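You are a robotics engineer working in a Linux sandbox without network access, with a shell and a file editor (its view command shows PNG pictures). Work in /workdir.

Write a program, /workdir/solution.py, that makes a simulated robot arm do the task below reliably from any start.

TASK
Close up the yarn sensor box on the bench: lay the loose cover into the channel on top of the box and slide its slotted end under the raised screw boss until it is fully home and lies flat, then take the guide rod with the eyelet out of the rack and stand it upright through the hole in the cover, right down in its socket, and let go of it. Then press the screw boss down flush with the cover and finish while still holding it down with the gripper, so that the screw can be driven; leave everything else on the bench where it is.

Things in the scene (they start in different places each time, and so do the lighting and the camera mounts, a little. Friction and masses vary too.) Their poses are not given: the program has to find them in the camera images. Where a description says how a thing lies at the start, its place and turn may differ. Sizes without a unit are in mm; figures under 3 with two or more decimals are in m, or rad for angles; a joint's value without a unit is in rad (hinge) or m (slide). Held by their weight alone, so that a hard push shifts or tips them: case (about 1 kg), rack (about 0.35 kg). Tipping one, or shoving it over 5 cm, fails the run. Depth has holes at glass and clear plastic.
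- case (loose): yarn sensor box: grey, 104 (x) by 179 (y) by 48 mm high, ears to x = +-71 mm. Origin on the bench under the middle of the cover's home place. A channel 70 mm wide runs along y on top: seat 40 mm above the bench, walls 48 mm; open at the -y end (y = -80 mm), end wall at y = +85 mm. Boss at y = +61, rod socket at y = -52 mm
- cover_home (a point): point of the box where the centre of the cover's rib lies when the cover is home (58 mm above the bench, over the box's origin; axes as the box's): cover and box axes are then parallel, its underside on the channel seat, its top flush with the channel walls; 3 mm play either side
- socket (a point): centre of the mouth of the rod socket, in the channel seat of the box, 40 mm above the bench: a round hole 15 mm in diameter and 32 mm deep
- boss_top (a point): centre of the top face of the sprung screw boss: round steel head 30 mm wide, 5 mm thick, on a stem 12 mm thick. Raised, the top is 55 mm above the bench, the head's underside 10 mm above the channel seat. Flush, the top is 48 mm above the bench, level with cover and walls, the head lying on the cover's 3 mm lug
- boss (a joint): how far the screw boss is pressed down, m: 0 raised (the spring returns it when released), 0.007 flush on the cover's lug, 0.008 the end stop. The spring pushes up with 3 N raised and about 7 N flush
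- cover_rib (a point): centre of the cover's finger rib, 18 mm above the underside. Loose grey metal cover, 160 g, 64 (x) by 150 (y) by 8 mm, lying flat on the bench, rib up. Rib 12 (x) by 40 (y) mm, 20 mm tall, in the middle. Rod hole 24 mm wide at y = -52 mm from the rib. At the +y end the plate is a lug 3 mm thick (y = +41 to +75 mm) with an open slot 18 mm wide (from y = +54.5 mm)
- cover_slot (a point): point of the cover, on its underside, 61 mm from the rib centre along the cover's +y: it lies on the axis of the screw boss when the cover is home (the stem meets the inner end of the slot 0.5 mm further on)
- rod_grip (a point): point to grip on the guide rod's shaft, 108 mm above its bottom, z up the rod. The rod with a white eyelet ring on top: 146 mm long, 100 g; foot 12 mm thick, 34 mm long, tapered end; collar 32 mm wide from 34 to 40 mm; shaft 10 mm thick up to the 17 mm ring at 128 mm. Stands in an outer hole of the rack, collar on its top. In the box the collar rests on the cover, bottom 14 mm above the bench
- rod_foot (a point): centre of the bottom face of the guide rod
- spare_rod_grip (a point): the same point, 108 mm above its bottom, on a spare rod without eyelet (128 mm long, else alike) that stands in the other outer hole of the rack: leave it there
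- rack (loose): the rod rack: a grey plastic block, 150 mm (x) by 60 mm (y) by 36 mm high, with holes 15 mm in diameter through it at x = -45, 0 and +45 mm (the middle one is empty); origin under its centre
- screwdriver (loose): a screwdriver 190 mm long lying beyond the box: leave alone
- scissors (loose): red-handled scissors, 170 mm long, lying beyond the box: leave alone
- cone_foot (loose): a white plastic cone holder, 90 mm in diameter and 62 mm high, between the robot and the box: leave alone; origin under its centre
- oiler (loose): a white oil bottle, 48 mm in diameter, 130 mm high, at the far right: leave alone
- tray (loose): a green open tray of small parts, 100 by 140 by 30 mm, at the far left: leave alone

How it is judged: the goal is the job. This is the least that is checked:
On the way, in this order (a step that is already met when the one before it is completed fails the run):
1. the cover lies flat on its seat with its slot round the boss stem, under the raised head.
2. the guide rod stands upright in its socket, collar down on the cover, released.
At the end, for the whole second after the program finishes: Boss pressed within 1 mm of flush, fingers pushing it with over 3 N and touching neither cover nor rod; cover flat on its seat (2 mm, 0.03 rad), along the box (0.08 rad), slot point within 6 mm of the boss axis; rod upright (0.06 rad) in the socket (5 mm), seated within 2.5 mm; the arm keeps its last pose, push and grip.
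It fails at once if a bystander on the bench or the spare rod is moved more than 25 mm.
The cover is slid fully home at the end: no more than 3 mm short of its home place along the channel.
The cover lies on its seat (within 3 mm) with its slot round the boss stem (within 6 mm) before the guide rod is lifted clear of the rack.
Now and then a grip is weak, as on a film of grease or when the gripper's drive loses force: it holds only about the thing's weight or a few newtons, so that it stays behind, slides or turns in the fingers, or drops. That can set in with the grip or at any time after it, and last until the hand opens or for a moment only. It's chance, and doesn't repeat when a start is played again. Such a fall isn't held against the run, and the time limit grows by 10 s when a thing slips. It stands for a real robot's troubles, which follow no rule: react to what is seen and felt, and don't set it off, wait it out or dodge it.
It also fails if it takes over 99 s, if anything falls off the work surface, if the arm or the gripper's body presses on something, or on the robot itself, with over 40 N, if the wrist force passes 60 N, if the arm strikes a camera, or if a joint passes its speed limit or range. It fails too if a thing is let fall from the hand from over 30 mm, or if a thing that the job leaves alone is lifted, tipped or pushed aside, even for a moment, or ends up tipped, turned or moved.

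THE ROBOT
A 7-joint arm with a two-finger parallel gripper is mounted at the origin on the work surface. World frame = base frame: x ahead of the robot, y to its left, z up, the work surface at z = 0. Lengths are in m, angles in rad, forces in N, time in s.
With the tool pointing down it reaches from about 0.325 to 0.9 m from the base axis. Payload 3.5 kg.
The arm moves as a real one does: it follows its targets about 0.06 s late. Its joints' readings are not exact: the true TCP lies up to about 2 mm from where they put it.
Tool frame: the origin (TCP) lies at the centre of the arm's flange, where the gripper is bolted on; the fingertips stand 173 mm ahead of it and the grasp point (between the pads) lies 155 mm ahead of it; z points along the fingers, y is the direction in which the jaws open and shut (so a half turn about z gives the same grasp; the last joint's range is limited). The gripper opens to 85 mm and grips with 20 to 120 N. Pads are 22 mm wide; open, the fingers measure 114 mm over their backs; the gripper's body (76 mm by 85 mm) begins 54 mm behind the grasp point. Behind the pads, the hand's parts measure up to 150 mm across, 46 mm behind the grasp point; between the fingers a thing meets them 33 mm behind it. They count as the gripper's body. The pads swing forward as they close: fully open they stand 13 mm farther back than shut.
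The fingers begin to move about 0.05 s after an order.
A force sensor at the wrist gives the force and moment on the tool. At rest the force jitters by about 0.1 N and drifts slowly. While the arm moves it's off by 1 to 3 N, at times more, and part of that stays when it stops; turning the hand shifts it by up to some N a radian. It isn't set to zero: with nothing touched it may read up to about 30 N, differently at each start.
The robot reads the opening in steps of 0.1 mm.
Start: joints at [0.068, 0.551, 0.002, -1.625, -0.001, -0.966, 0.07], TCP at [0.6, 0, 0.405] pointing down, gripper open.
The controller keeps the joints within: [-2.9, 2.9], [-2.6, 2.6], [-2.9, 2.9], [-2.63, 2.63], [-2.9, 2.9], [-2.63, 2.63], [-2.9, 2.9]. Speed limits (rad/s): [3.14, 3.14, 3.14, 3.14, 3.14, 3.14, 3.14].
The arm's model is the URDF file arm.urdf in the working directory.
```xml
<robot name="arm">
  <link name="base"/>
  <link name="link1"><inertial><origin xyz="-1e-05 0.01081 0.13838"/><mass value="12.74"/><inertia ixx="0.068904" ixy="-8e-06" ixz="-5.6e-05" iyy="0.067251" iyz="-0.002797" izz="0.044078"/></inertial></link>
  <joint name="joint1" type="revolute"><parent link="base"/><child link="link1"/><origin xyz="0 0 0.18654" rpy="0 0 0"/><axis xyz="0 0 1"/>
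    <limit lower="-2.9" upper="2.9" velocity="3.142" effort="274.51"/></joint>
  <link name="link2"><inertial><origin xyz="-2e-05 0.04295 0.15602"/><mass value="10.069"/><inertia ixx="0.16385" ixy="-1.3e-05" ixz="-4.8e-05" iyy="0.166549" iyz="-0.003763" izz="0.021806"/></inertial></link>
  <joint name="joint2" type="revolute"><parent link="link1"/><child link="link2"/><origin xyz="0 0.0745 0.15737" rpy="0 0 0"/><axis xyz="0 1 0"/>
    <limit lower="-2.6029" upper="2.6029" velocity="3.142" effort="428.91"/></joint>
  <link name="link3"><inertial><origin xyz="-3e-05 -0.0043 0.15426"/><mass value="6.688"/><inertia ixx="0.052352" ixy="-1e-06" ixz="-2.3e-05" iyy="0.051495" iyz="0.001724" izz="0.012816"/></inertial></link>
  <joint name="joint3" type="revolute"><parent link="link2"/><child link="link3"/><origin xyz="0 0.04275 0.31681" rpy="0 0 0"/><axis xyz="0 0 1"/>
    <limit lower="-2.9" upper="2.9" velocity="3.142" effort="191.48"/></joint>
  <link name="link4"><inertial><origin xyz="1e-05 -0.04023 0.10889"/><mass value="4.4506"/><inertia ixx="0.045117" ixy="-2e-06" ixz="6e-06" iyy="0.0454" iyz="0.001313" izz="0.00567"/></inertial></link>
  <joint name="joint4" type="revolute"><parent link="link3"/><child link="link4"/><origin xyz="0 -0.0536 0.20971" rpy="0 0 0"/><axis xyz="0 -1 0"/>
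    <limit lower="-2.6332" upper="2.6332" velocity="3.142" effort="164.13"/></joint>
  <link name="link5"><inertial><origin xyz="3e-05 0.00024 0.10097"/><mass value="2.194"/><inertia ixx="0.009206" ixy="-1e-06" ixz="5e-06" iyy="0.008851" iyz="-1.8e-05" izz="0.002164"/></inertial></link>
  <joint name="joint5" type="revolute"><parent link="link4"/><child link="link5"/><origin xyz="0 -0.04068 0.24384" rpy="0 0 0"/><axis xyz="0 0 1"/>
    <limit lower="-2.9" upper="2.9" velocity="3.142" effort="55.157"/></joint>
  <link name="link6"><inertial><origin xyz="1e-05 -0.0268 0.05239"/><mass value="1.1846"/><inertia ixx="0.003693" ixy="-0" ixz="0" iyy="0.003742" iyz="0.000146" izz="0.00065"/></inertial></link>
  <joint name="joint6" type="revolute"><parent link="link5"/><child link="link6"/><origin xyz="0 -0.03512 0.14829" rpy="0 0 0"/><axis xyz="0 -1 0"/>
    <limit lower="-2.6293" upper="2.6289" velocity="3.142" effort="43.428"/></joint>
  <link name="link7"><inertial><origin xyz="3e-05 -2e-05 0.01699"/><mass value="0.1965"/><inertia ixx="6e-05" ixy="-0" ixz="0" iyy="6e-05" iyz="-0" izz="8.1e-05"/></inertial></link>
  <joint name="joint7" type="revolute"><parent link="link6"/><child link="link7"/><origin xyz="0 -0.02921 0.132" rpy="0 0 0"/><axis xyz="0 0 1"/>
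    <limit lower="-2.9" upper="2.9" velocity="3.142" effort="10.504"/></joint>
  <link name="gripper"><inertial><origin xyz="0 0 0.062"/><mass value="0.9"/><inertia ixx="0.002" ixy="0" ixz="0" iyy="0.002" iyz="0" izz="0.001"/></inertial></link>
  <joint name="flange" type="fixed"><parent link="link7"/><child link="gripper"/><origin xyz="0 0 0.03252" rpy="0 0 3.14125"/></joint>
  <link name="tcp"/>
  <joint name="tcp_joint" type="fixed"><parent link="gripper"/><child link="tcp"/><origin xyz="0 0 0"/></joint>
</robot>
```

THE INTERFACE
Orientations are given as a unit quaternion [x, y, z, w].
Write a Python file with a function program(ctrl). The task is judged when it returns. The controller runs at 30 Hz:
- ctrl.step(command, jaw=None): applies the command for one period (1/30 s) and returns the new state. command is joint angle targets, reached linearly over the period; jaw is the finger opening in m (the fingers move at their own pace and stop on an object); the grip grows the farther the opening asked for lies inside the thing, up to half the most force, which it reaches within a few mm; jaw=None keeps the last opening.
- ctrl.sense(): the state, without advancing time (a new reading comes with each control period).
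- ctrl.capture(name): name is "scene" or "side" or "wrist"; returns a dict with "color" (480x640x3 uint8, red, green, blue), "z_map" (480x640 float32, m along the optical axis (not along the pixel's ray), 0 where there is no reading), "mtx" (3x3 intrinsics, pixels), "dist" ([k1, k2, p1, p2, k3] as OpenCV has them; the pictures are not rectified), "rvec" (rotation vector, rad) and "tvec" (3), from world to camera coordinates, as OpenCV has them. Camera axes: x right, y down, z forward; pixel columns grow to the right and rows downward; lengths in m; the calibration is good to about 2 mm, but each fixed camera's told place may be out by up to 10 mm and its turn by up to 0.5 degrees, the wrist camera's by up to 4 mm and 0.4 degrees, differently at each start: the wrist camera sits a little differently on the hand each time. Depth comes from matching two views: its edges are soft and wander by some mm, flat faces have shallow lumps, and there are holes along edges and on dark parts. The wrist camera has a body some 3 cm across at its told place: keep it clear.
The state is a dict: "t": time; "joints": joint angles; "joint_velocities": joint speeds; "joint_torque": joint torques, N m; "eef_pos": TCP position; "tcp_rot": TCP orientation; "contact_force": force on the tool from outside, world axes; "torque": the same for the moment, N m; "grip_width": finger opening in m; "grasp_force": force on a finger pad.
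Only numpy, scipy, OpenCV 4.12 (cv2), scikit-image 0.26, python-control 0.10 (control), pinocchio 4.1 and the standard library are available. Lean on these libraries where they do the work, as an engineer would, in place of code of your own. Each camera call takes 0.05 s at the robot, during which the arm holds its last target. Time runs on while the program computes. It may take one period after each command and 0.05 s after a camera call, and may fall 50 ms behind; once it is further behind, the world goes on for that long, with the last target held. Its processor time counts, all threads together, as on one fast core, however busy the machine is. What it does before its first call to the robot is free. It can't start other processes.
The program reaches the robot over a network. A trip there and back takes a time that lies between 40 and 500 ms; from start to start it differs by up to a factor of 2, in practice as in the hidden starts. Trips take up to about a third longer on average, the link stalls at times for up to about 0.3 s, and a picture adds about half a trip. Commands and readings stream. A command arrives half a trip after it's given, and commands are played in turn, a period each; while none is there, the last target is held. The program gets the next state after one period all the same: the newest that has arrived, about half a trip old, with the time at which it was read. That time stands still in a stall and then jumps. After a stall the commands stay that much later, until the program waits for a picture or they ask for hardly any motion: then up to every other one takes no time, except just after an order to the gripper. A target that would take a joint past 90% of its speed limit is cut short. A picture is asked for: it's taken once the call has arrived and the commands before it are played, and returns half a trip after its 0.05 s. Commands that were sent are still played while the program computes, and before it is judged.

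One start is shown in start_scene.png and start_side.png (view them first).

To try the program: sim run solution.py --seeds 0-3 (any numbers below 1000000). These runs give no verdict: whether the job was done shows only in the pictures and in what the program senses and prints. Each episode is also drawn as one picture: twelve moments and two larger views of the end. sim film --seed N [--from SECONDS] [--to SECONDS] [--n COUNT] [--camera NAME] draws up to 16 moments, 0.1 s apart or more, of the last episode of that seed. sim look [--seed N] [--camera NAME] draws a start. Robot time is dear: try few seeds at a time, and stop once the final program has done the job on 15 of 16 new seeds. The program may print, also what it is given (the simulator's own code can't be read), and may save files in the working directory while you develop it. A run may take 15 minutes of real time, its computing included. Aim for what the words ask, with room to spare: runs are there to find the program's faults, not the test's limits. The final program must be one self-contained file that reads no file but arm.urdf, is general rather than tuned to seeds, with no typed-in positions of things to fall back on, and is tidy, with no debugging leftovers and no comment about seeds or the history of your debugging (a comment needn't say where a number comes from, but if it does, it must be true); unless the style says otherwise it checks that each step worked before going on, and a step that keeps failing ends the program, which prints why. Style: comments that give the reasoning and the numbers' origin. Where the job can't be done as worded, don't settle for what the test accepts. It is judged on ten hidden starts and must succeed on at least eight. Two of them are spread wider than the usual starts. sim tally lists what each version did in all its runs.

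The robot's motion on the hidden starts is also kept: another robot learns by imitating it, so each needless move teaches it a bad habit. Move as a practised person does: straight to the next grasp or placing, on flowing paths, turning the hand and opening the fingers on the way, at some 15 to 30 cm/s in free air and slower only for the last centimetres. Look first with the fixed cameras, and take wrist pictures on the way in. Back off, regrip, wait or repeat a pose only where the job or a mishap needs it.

View /workdir/start_scene.png

View /workdir/start_side.png

```bash
cd /workdir; ls -la; sim --help; sim run --help; sim look --help; sim film --help; nproc; python3 -c "import matplotlib; print('mpl')"
```

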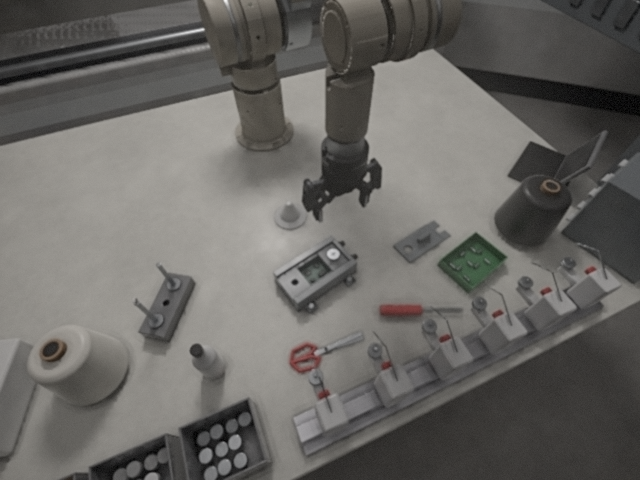

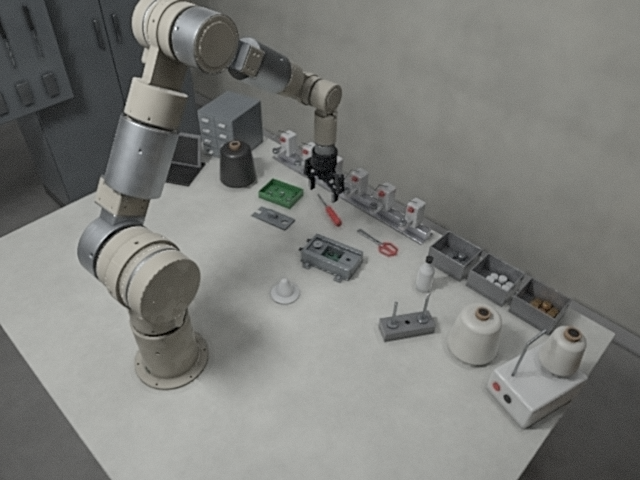

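```text
total 796
drwxr-xr-x  3 agent agent   4096 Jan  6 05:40 .
drwxr-xr-x 23 root  root    4096 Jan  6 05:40 ..
-rw-r--r--  1 agent agent   3485 Jan  1  1970 arm.urdf
drwxr-xr-x  2 agent agent   4096 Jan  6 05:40 pics
-rw-r--r--  1 agent agent 385744 Jan  1  1970 start_scene.png
-rw-r--r--  1 agent agent 408842 Jan  1  1970 start_side.png
usage: sim [-h] {run,look,film,tally} ...

positional arguments:
  {run,look,film,tally}

options:
  -h, --help            show this help message and exit
usage: sim run [-h] [--seeds SEEDS] [--film] program

positional arguments:
  program

options:
  -h, --help     show this help message and exit
  --seeds SEEDS
  --film
usage: sim look [-h] [--seed SEED] [--camera CAMERA]

options:
  -h, --help       show this help message and exit
  --seed SEED
  --camera CAMERA
usage: sim film [-h] [--seed SEED] [--from START] [--to STOP] [--n N]
                [--camera CAMERA]

options:
  -h, --help       show this help message and exit
  --seed SEED
  --from START
  --to STOP
  --n N
  --camera CAMERA
4
mpl
```

```bash
cd /workdir; mkdir -p data; cat > grab.py <<'E'
import numpy as np, pickle, os, time
def program(ctrl):
    s=ctrl.sense(); print(s)
    d={'s':s}
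    for n in ['scene','side','wrist']:
        d[n]=ctrl.capture(n); print(n,ctrl.sense()['t'])
    tag='%08d'%(abs(d['scene']['tvec'][0])*1e8%1e8)
    print(tag)
    pickle.dump(d,open('/workdir/data/g_%s.pkl'%tag,'wb'))
E
sim run grab.py --seeds 0-5; ls data pics
```

```text
seed 0: ran (2.0 s)
  peaks (forces smoothed over 0.04 s; joint_speed as a share of its limit): {'wrist_N': 0.32, 'joint_speed': 0.0}
  printed:
    {'t': 0.0, 'joints': array([ 6.77831464e-02,  5.60191198e-01,  3.19480904e-03, -1.62997293e+00,
            3.07630313e-05, -9.65487038e-01,  7.03038771e-02]), 'joint_velocities': array([-2.80057348e-03, -2.74973530e-03, -2.81536196e-03,  1.23986926e-03,
           -4.59482658e-05,  1.27060483e-03, -8.05699017e-05]), 'joint_torque': array([-1.97639415e-02, -6.62723724e+01, -5.67379537e+00,  1.70028137e+01,
           -1.19887441e+00, -8.11090441e-02,  1.94074732e-02]), 'eef_pos': array([0.5984953 , 0.00070701, 0.39754047]), 'tcp_rot': array([ 9.99974897e-01,  2.63778081e-04, -7.07116957e-03, -3.66094358e-04]), 'contact_force': array([  7.78734395,  15.08799125, -25.28008509]), 'torque': array([ 0.27557096, -0.21021594, -0.04316073]), 'grasp_force': 0.0, 'grip_width': 0.085422}
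    scene 0.1833
    side 0.4083
    wrist 0.6333
    22484919
seed 1: ran (2.02 s)
  peaks (forces smoothed over 0.04 s; joint_speed as a share of its limit): {'wrist_N': 0.32, 'joint_speed': 0.0}
  printed:
    {'t': 0.0, 'joints': array([ 6.77852531e-02,  5.60193128e-01,  3.19187113e-03, -1.62997503e+00,
            3.13581330e-05, -9.65481466e-01,  7.02997132e-02]), 'joint_velocities': array([-2.65767494e-03, -2.38682417e-03, -9.50972916e-04,  2.08525004e-03,
            7.67168069e-05,  5.28849824e-04,  1.99394392e-04]), 'joint_torque': array([-1.69355607e-02, -6.62513266e+01, -5.66367787e+00,  1.70278664e+01,
           -1.18012705e+00, -7.30259672e-02,  1.90779519e-02]), 'eef_pos': array([0.59849517, 0.00070694, 0.39753885]), 'tcp_rot': array([ 9.99974903e-01,  2.65490051e-04, -7.07036310e-03, -3.65631345e-04]), 'contact_force': array([  2.28020259, -14.29775336,  -6.51648959]), 'torque': array([-0.04002156,  0.08076187, -0.21342726]), 'grasp_force': 0.0, 'grip_width': 0.085422}
    scene 0.1667
    side 0.4167
    wrist 0.6667
    25883961
seed 2: ran (2.23 s)
  peaks (forces smoothed over 0.04 s; joint_speed as a share of its limit): {'wrist_N': 0.32, 'joint_speed': 0.0}
  printed:
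    {'t': 0.0, 'joints': array([ 6.77880886e-02,  5.60193200e-01,  3.19322604e-03, -1.62997313e+00,
            2.90661525e-05, -9.65479776e-01,  7.03011171e-02]), 'joint_velocities': array([-1.21420415e-03, -1.99693057e-03, -1.42043444e-03,  5.27454979e-04,
           -4.39161909e-05,  3.02339071e-05, -1.02675578e-04]), 'joint_torque': array([-2.01436165e-02, -6.62706443e+01, -5.69513254e+00,  1.70025842e+01,
           -1.19310868e+00, -7.96806929e-02, -3.35692986e-03]), 'eef_pos': array([0.59849644, 0.00070906, 0.39753941]), 'tcp_rot': array([ 9.99974915e-01,  2.67439400e-04, -7.06856716e-03, -3.65159562e-04]), 'contact_force': array([ -0.58116033,  -5.51909792, -21.67178048]), 'torque': array([ 0.37648766, -0.02985633, -0.00426491]), 'grasp_force': 0.0, 'grip_width': 0.085422}
    scene 0.2083
    side 0.525
    wrist 0.85
    20951969
seed 3: ran (2.03 s)
  peaks (forces smoothed over 0.04 s; joint_speed as a share of its limit): {'wrist_N': 0.32, 'joint_speed': 0.0}
  printed:
    {'t': 0.0, 'joints': array([ 6.77860454e-02,  5.60192821e-01,  3.19112194e-03, -1.62997337e+00,
            3.41934552e-05, -9.65482576e-01,  7.03017814e-02]), 'joint_velocities': array([-0.00172429, -0.00180407, -0.0021989 ,  0.00075498, -0.00051735,
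           -0.00080749, -0.00023011]), 'joint_torque': array([ 1.22339648e-03, -6.62616570e+01, -5.68414474e+00,  1.69833640e+01,
           -1.19365584e+00, -6.74651594e-02,  2.34703087e-02]), 'eef_pos': array([0.59849542, 0.00070746, 0.39753948]), 'tcp_rot': array([ 9.99974905e-01,  2.63718452e-04, -7.07000419e-03, -3.66611763e-04]), 'contact_force': array([ 7.09544818, -0.07135193,  0.57898466]), 'torque': array([-0.00506493, -0.10033419,  0.00492009]), 'grasp_force': 0.0, 'grip_width': 0.085422}
    scene 0.175
    side 0.4333
    wrist 0.6667
    21798357
seed 4: ran (1.87 s)
  peaks (forces smoothed over 0.04 s; joint_speed as a share of its limit): {'wrist_N': 0.32, 'joint_speed': 0.0}
  printed:
    {'t': 0.0, 'joints': array([ 6.77857495e-02,  5.60193217e-01,  3.19263116e-03, -1.62997168e+00,
            3.17975784e-05, -9.65482719e-01,  7.02972099e-02]), 'joint_velocities': array([-0.0021059 , -0.00277897, -0.00245468,  0.00147034, -0.00014256,
           -0.00040866, -0.00023264]), 'joint_torque': array([-1.25909515e-02, -6.62876768e+01, -5.69183557e+00,  1.70064437e+01,
           -1.20322985e+00, -5.19742733e-02, -8.45528187e-03]), 'eef_pos': array([0.59849634, 0.00070774, 0.39753978]), 'tcp_rot': array([ 9.99974909e-01,  2.67186049e-04, -7.06938772e-03, -3.66087554e-04]), 'contact_force': array([-17.61040916,  -1.43394469,  -5.34927568]), 'torque': array([ 0.00462311,  0.4732039 , -0.09012923]), 'grasp_force': 0.0, 'grip_width': 0.085422}
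    scene 0.15
    side 0.3167
    wrist 0.5167
    22875038
seed 5: ran (2.02 s)
  peaks (forces smoothed over 0.04 s; joint_speed as a share of its limit): {'wrist_N': 0.32, 'joint_speed': 0.0}
  printed:
    {'t': 0.0, 'joints': array([ 6.77862041e-02,  5.60190983e-01,  3.19208339e-03, -1.62997658e+00,
            3.21977694e-05, -9.65485366e-01,  7.02965718e-02]), 'joint_velocities': array([-2.30267277e-03, -3.21124972e-03, -1.70889589e-03,  1.22463577e-03,
           -8.66131899e-05, -1.44538973e-03, -7.99216029e-04]), 'joint_torque': array([-3.81278450e-03, -6.62927885e+01, -5.67254673e+00,  1.69736767e+01,
           -1.20702762e+00, -8.49073931e-02,  2.79959621e-02]), 'eef_pos': array([0.59849379, 0.00070763, 0.39753959]), 'tcp_rot': array([ 9.99974890e-01,  2.67388426e-04, -7.07204007e-03, -3.65918482e-04]), 'contact_force': array([  3.50284132, -17.76476552,  -3.45539829]), 'torque': array([-1.2015397 , -0.29405476,  0.31379895]), 'grasp_force': 0.0, 'grip_width': 0.085422}
    scene 0.175
    side 0.4083
    wrist 0.65
    23285483
6 run
data:
g_20951969.pkl
g_21798357.pkl
g_22484919.pkl
g_22875038.pkl
g_23285483.pkl
g_25883961.pkl

pics:
```

```bash
cd /workdir; cat > v.py <<'E'
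import pickle,glob,numpy as np,cv2
from scipy.spatial.transform import Rotation as R
np.set_printoptions(precision=4,suppress=True)
tags='22484919 25883961 20951969 21798357 22875038 23285483'.split()
ims=[]
for t in tags:
    d=pickle.load(open(f'data/g_{t}.pkl','rb'))
    for n in ['scene','side','wrist']:
        c=d[n];Rm=cv2.Rodrigues(np.array(c['rvec']))[0];p=-Rm.T@c['tvec']
        print(t,n,p,c['mtx'].ravel()[[0,4,2,5]],c['dist'],list(c.keys()) if t==tags[0] else '')
        if n=='wrist':
            Rt=R.from_quat(d['s']['tcp_rot']).as_matrix()
            print(Rt.T@(p-d['s']['eef_pos']),'\n',Rt.T@Rm.T)
    ims.append(np.hstack([d[n]['color'] for n in ['scene','side','wrist']]))
cv2.imwrite('pics/a.png',np.vstack(ims[:3])[...,::-1]);cv2.imwrite('pics/b.png',np.vstack(ims[3:])[...,::-1])
E
python3 v.py
```

View /workdir/pics/a.png

View /workdir/pics/b.png

```text
22484919 scene [ 0.9482 -0.2097  0.7906] [342.4791 342.4791 322.9606 238.9608] [-0.014  0.     0.     0.     0.   ] ['color', 'z_map', 'mtx', 'dist', 'rvec', 'tvec']
22484919 side [-0.317  -0.8604  1.1658] [523.8411 523.8411 311.8428 241.4808] [-0.0539  0.      0.      0.      0.    ] ['color', 'z_map', 'mtx', 'dist', 'rvec', 'tvec']
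22484919 wrist [0.6684 0.0215 0.365 ] [499.451  499.451  324.8349 239.4862] [-0.1092  0.      0.      0.      0.    ] ['color', 'z_map', 'mtx', 'dist', 'rvec', 'tvec']
[ 0.0703 -0.0207  0.0316] 
 [[-0.0008 -0.9615 -0.2749]
 [ 1.     -0.0007 -0.0003]
 [ 0.0001 -0.2749  0.9615]]
25883961 scene [ 0.9528 -0.2299  0.7484] [342.4791 342.4791 322.9606 238.9608] [-0.014  0.     0.     0.     0.   ] 
25883961 side [-0.3173 -0.8465  1.1807] [523.8411 523.8411 311.8428 241.4808] [-0.0539  0.      0.      0.      0.    ] 
25883961 wrist [0.6684 0.0215 0.365 ] [499.451  499.451  324.8349 239.4862] [-0.1092  0.      0.      0.      0.    ] 
[ 0.0703 -0.0207  0.0316] 
 [[-0.0008 -0.9615 -0.2749]
 [ 1.     -0.0007 -0.0003]
 [ 0.0001 -0.2749  0.9615]]
20951969 scene [ 0.9663 -0.2003  0.7724] [342.4791 342.4791 322.9606 238.9608] [-0.014  0.     0.     0.     0.   ] 
20951969 side [-0.3199 -0.8401  1.2032] [523.8411 523.8411 311.8428 241.4808] [-0.0539  0.      0.      0.      0.    ] 
20951969 wrist [0.6684 0.0215 0.365 ] [499.451  499.451  324.8349 239.4862] [-0.1092  0.      0.      0.      0.    ] 
[ 0.0703 -0.0208  0.0316] 
 [[-0.0008 -0.9615 -0.2749]
 [ 1.     -0.0007 -0.0003]
 [ 0.0001 -0.2749  0.9615]]
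21798357 scene [ 0.9668 -0.2149  0.774 ] [342.4791 342.4791 322.9606 238.9608] [-0.014  0.     0.     0.     0.   ] 
21798357 side [-0.3375 -0.8327  1.1684] [523.8411 523.8411 311.8428 241.4808] [-0.0539  0.      0.      0.      0.    ] 
21798357 wrist [0.6684 0.0215 0.365 ] [499.451  499.451  324.8349 239.4862] [-0.1092  0.      0.      0.      0.    ] 
[ 0.0703 -0.0207  0.0316] 
 [[-0.0008 -0.9615 -0.2749]
 [ 1.     -0.0007 -0.0003]
 [ 0.0001 -0.2749  0.9615]]
22875038 scene [ 0.9639 -0.191   0.777 ] [342.4791 342.4791 322.9606 238.9608] [-0.014  0.     0.     0.     0.   ] 
22875038 side [-0.3019 -0.875   1.1954] [523.8411 523.8411 311.8428 241.4808] [-0.0539  0.      0.      0.      0.    ] 
22875038 wrist [0.6684 0.0216 0.365 ] [499.451  499.451  324.8349 239.4862] [-0.1092  0.      0.      0.      0.    ] 
[ 0.0703 -0.0208  0.0316] 
 [[-0.0007 -0.9614 -0.275 ]
 [ 1.     -0.0006 -0.0004]
 [ 0.0002 -0.275   0.9614]]
23285483 scene [ 0.9565 -0.2194  0.7748] [342.4791 342.4791 322.9606 238.9608] [-0.014  0.     0.     0.     0.   ] 
23285483 side [-0.3365 -0.8502  1.1884] [523.8411 523.8411 311.8428 241.4808] [-0.0539  0.      0.      0.      0.    ] 
23285483 wrist [0.6684 0.0215 0.365 ] [499.451  499.451  324.8349 239.4862] [-0.1092  0.      0.      0.      0.    ] 
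[ 0.0703 -0.0207  0.0316] 
 [[-0.0008 -0.9615 -0.2749]
 [ 1.     -0.0007 -0.0003]
 [ 0.0001 -0.2749  0.9615]]
```

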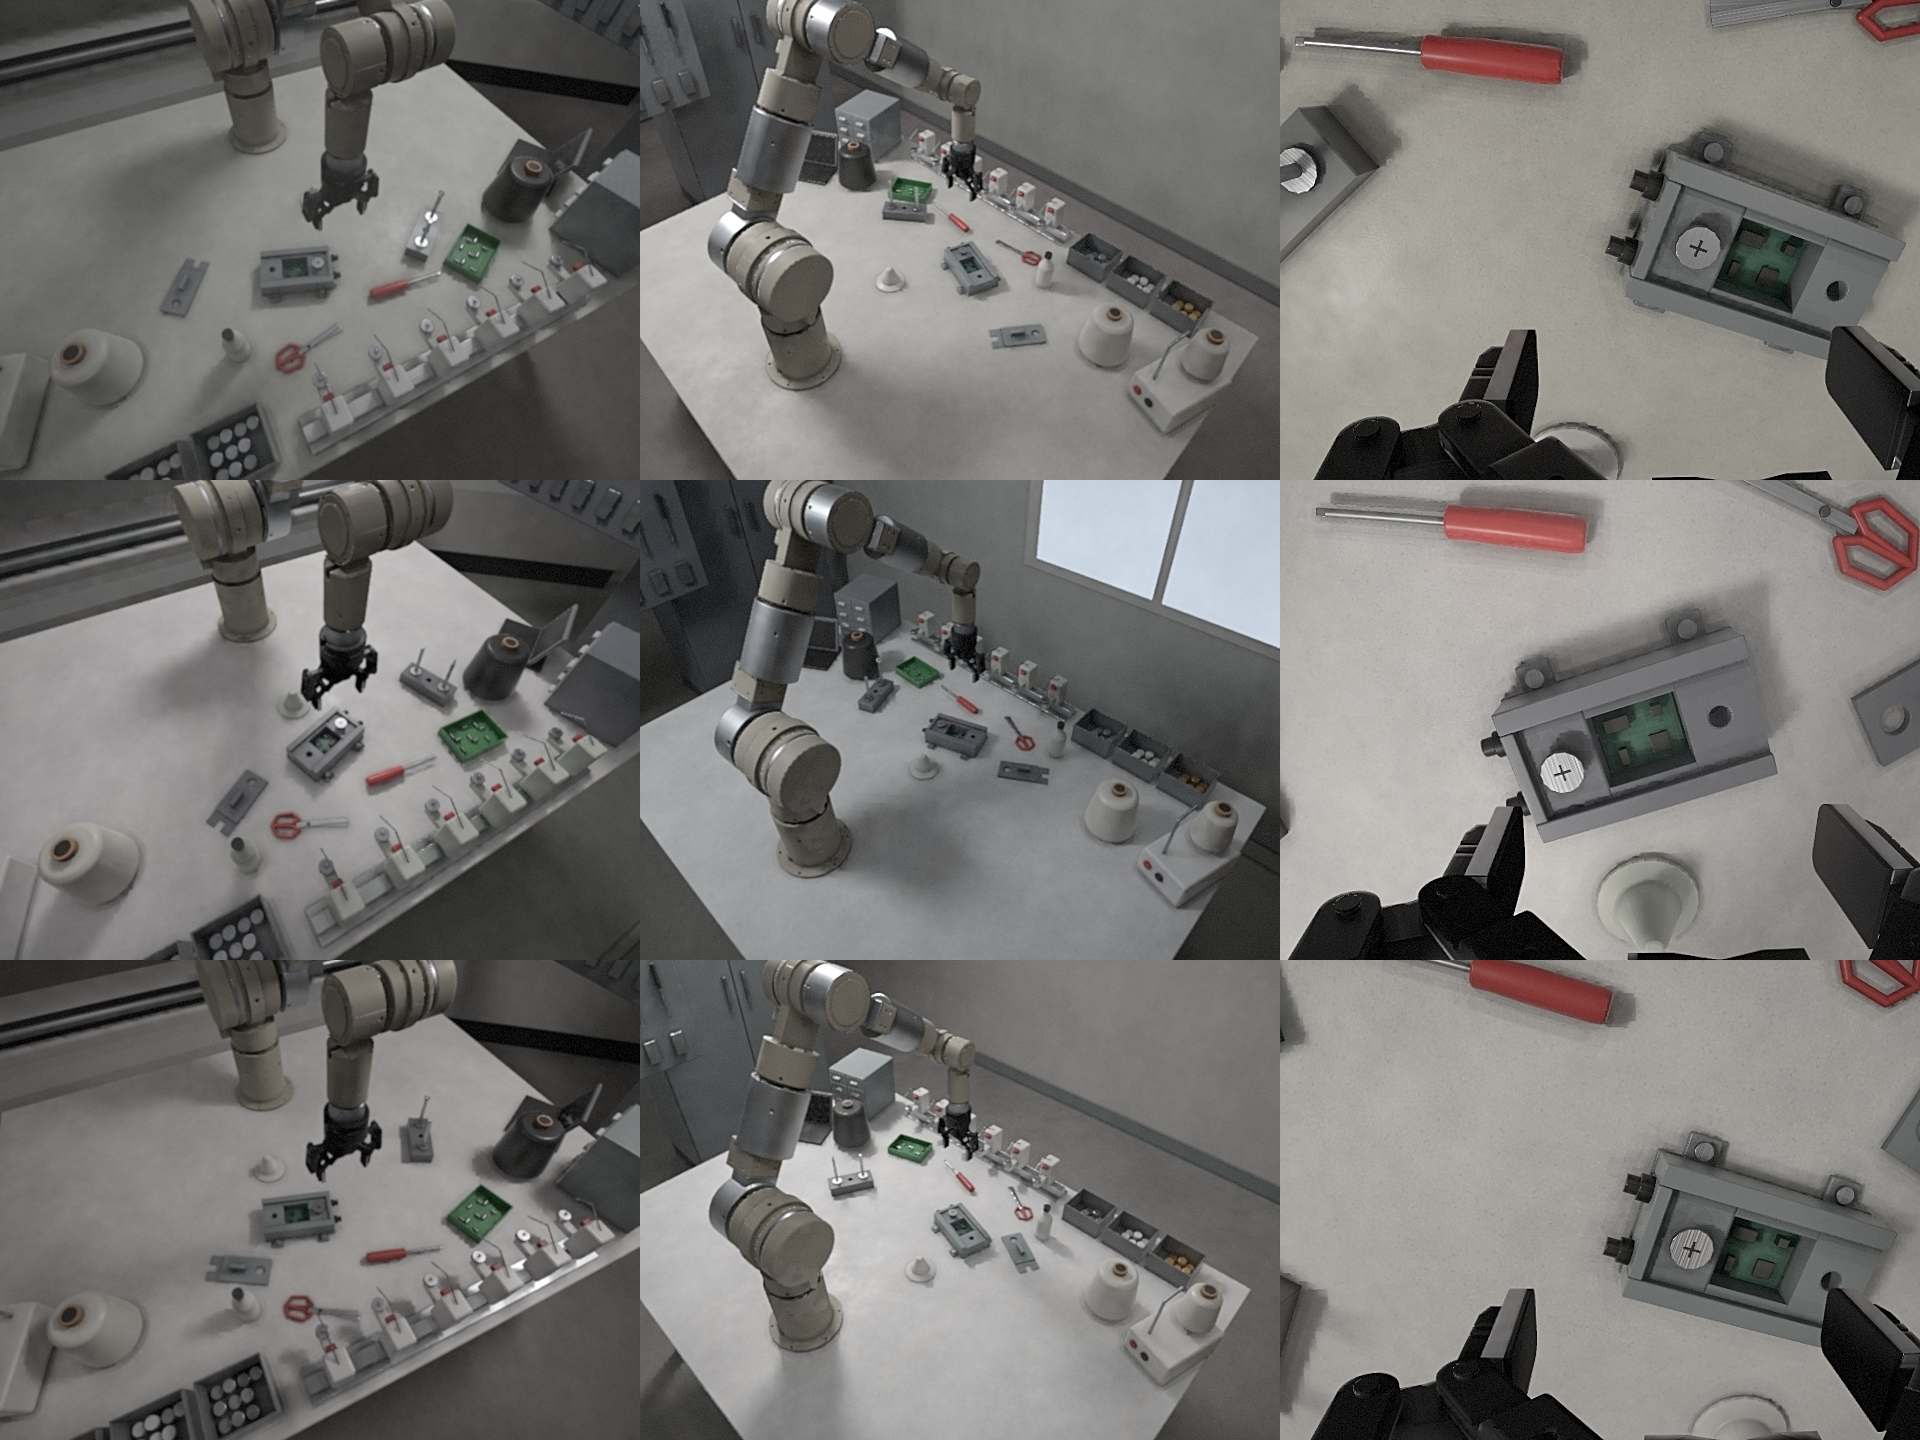

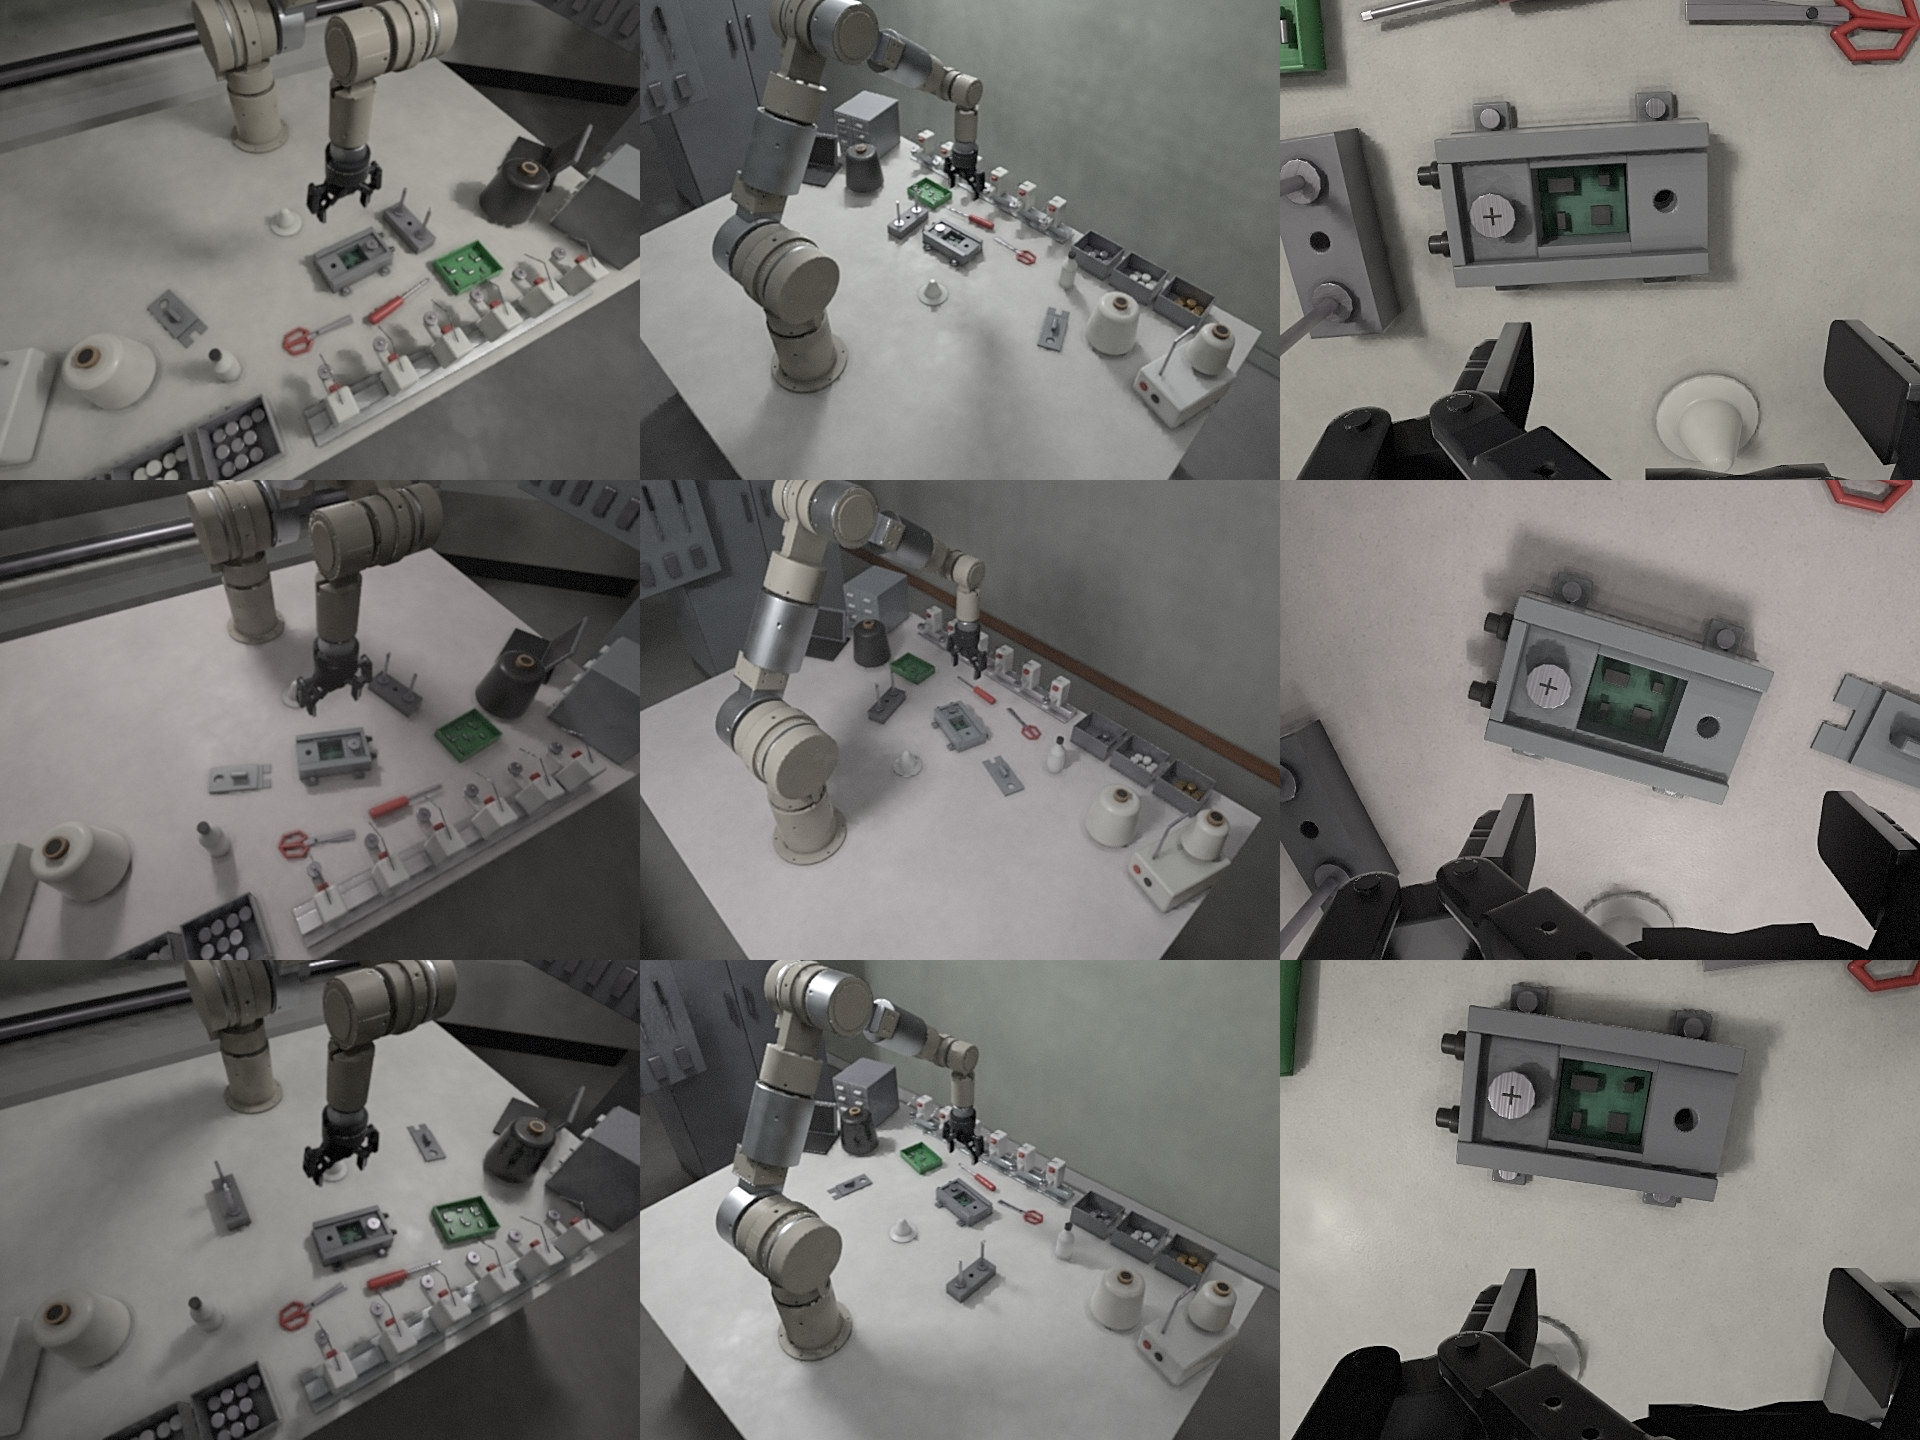

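```bash
cd /workdir; cat > u.py <<'E'
import pickle,glob,numpy as np,cv2
from scipy.spatial.transform import Rotation as R
import matplotlib; matplotlib.use('Agg'); import matplotlib.pyplot as plt
np.set_printoptions(precision=4,suppress=True,linewidth=160)
tags='22484919 25883961 20951969 21798357 22875038 23285483'.split()
def load(i): return pickle.load(open(f'data/g_{tags[i]}.pkl','rb'))
def cloud(c):
    u,v=np.meshgrid(np.arange(640.),np.arange(480.))
    n=cv2.undistortPoints(np.stack([u,v],-1).reshape(-1,1,2),c['mtx'],np.array(c['dist'])).reshape(480,640,2)
    z=c['z_map'];P=np.dstack([n*z[...,None],z]);Rm=cv2.Rodrigues(np.array(c['rvec']))[0]
    W=(P-c['tvec'])@Rm;W[z==0]=np.nan;return W
E
cat > v.py <<'E'
from u import *
f,a=plt.subplots(3,3,figsize=(21,15))
for r,i in enumerate([0,3,4]):
    d=load(i)
    for k,n in enumerate(['scene','side','wrist']):
        W=cloud(d[n]);a[r,k].imshow(W[...,2]*1000,vmin=-15,vmax=65,cmap='turbo',interpolation='nearest')
        if k==0:a[r,k].axis([130,520,400,130])
        if k==1:a[r,k].axis([180,480,380,150])
plt.tight_layout();plt.savefig('pics/a.png',dpi=90)
E
python3 v.py
```

View /workdir/pics/a.png

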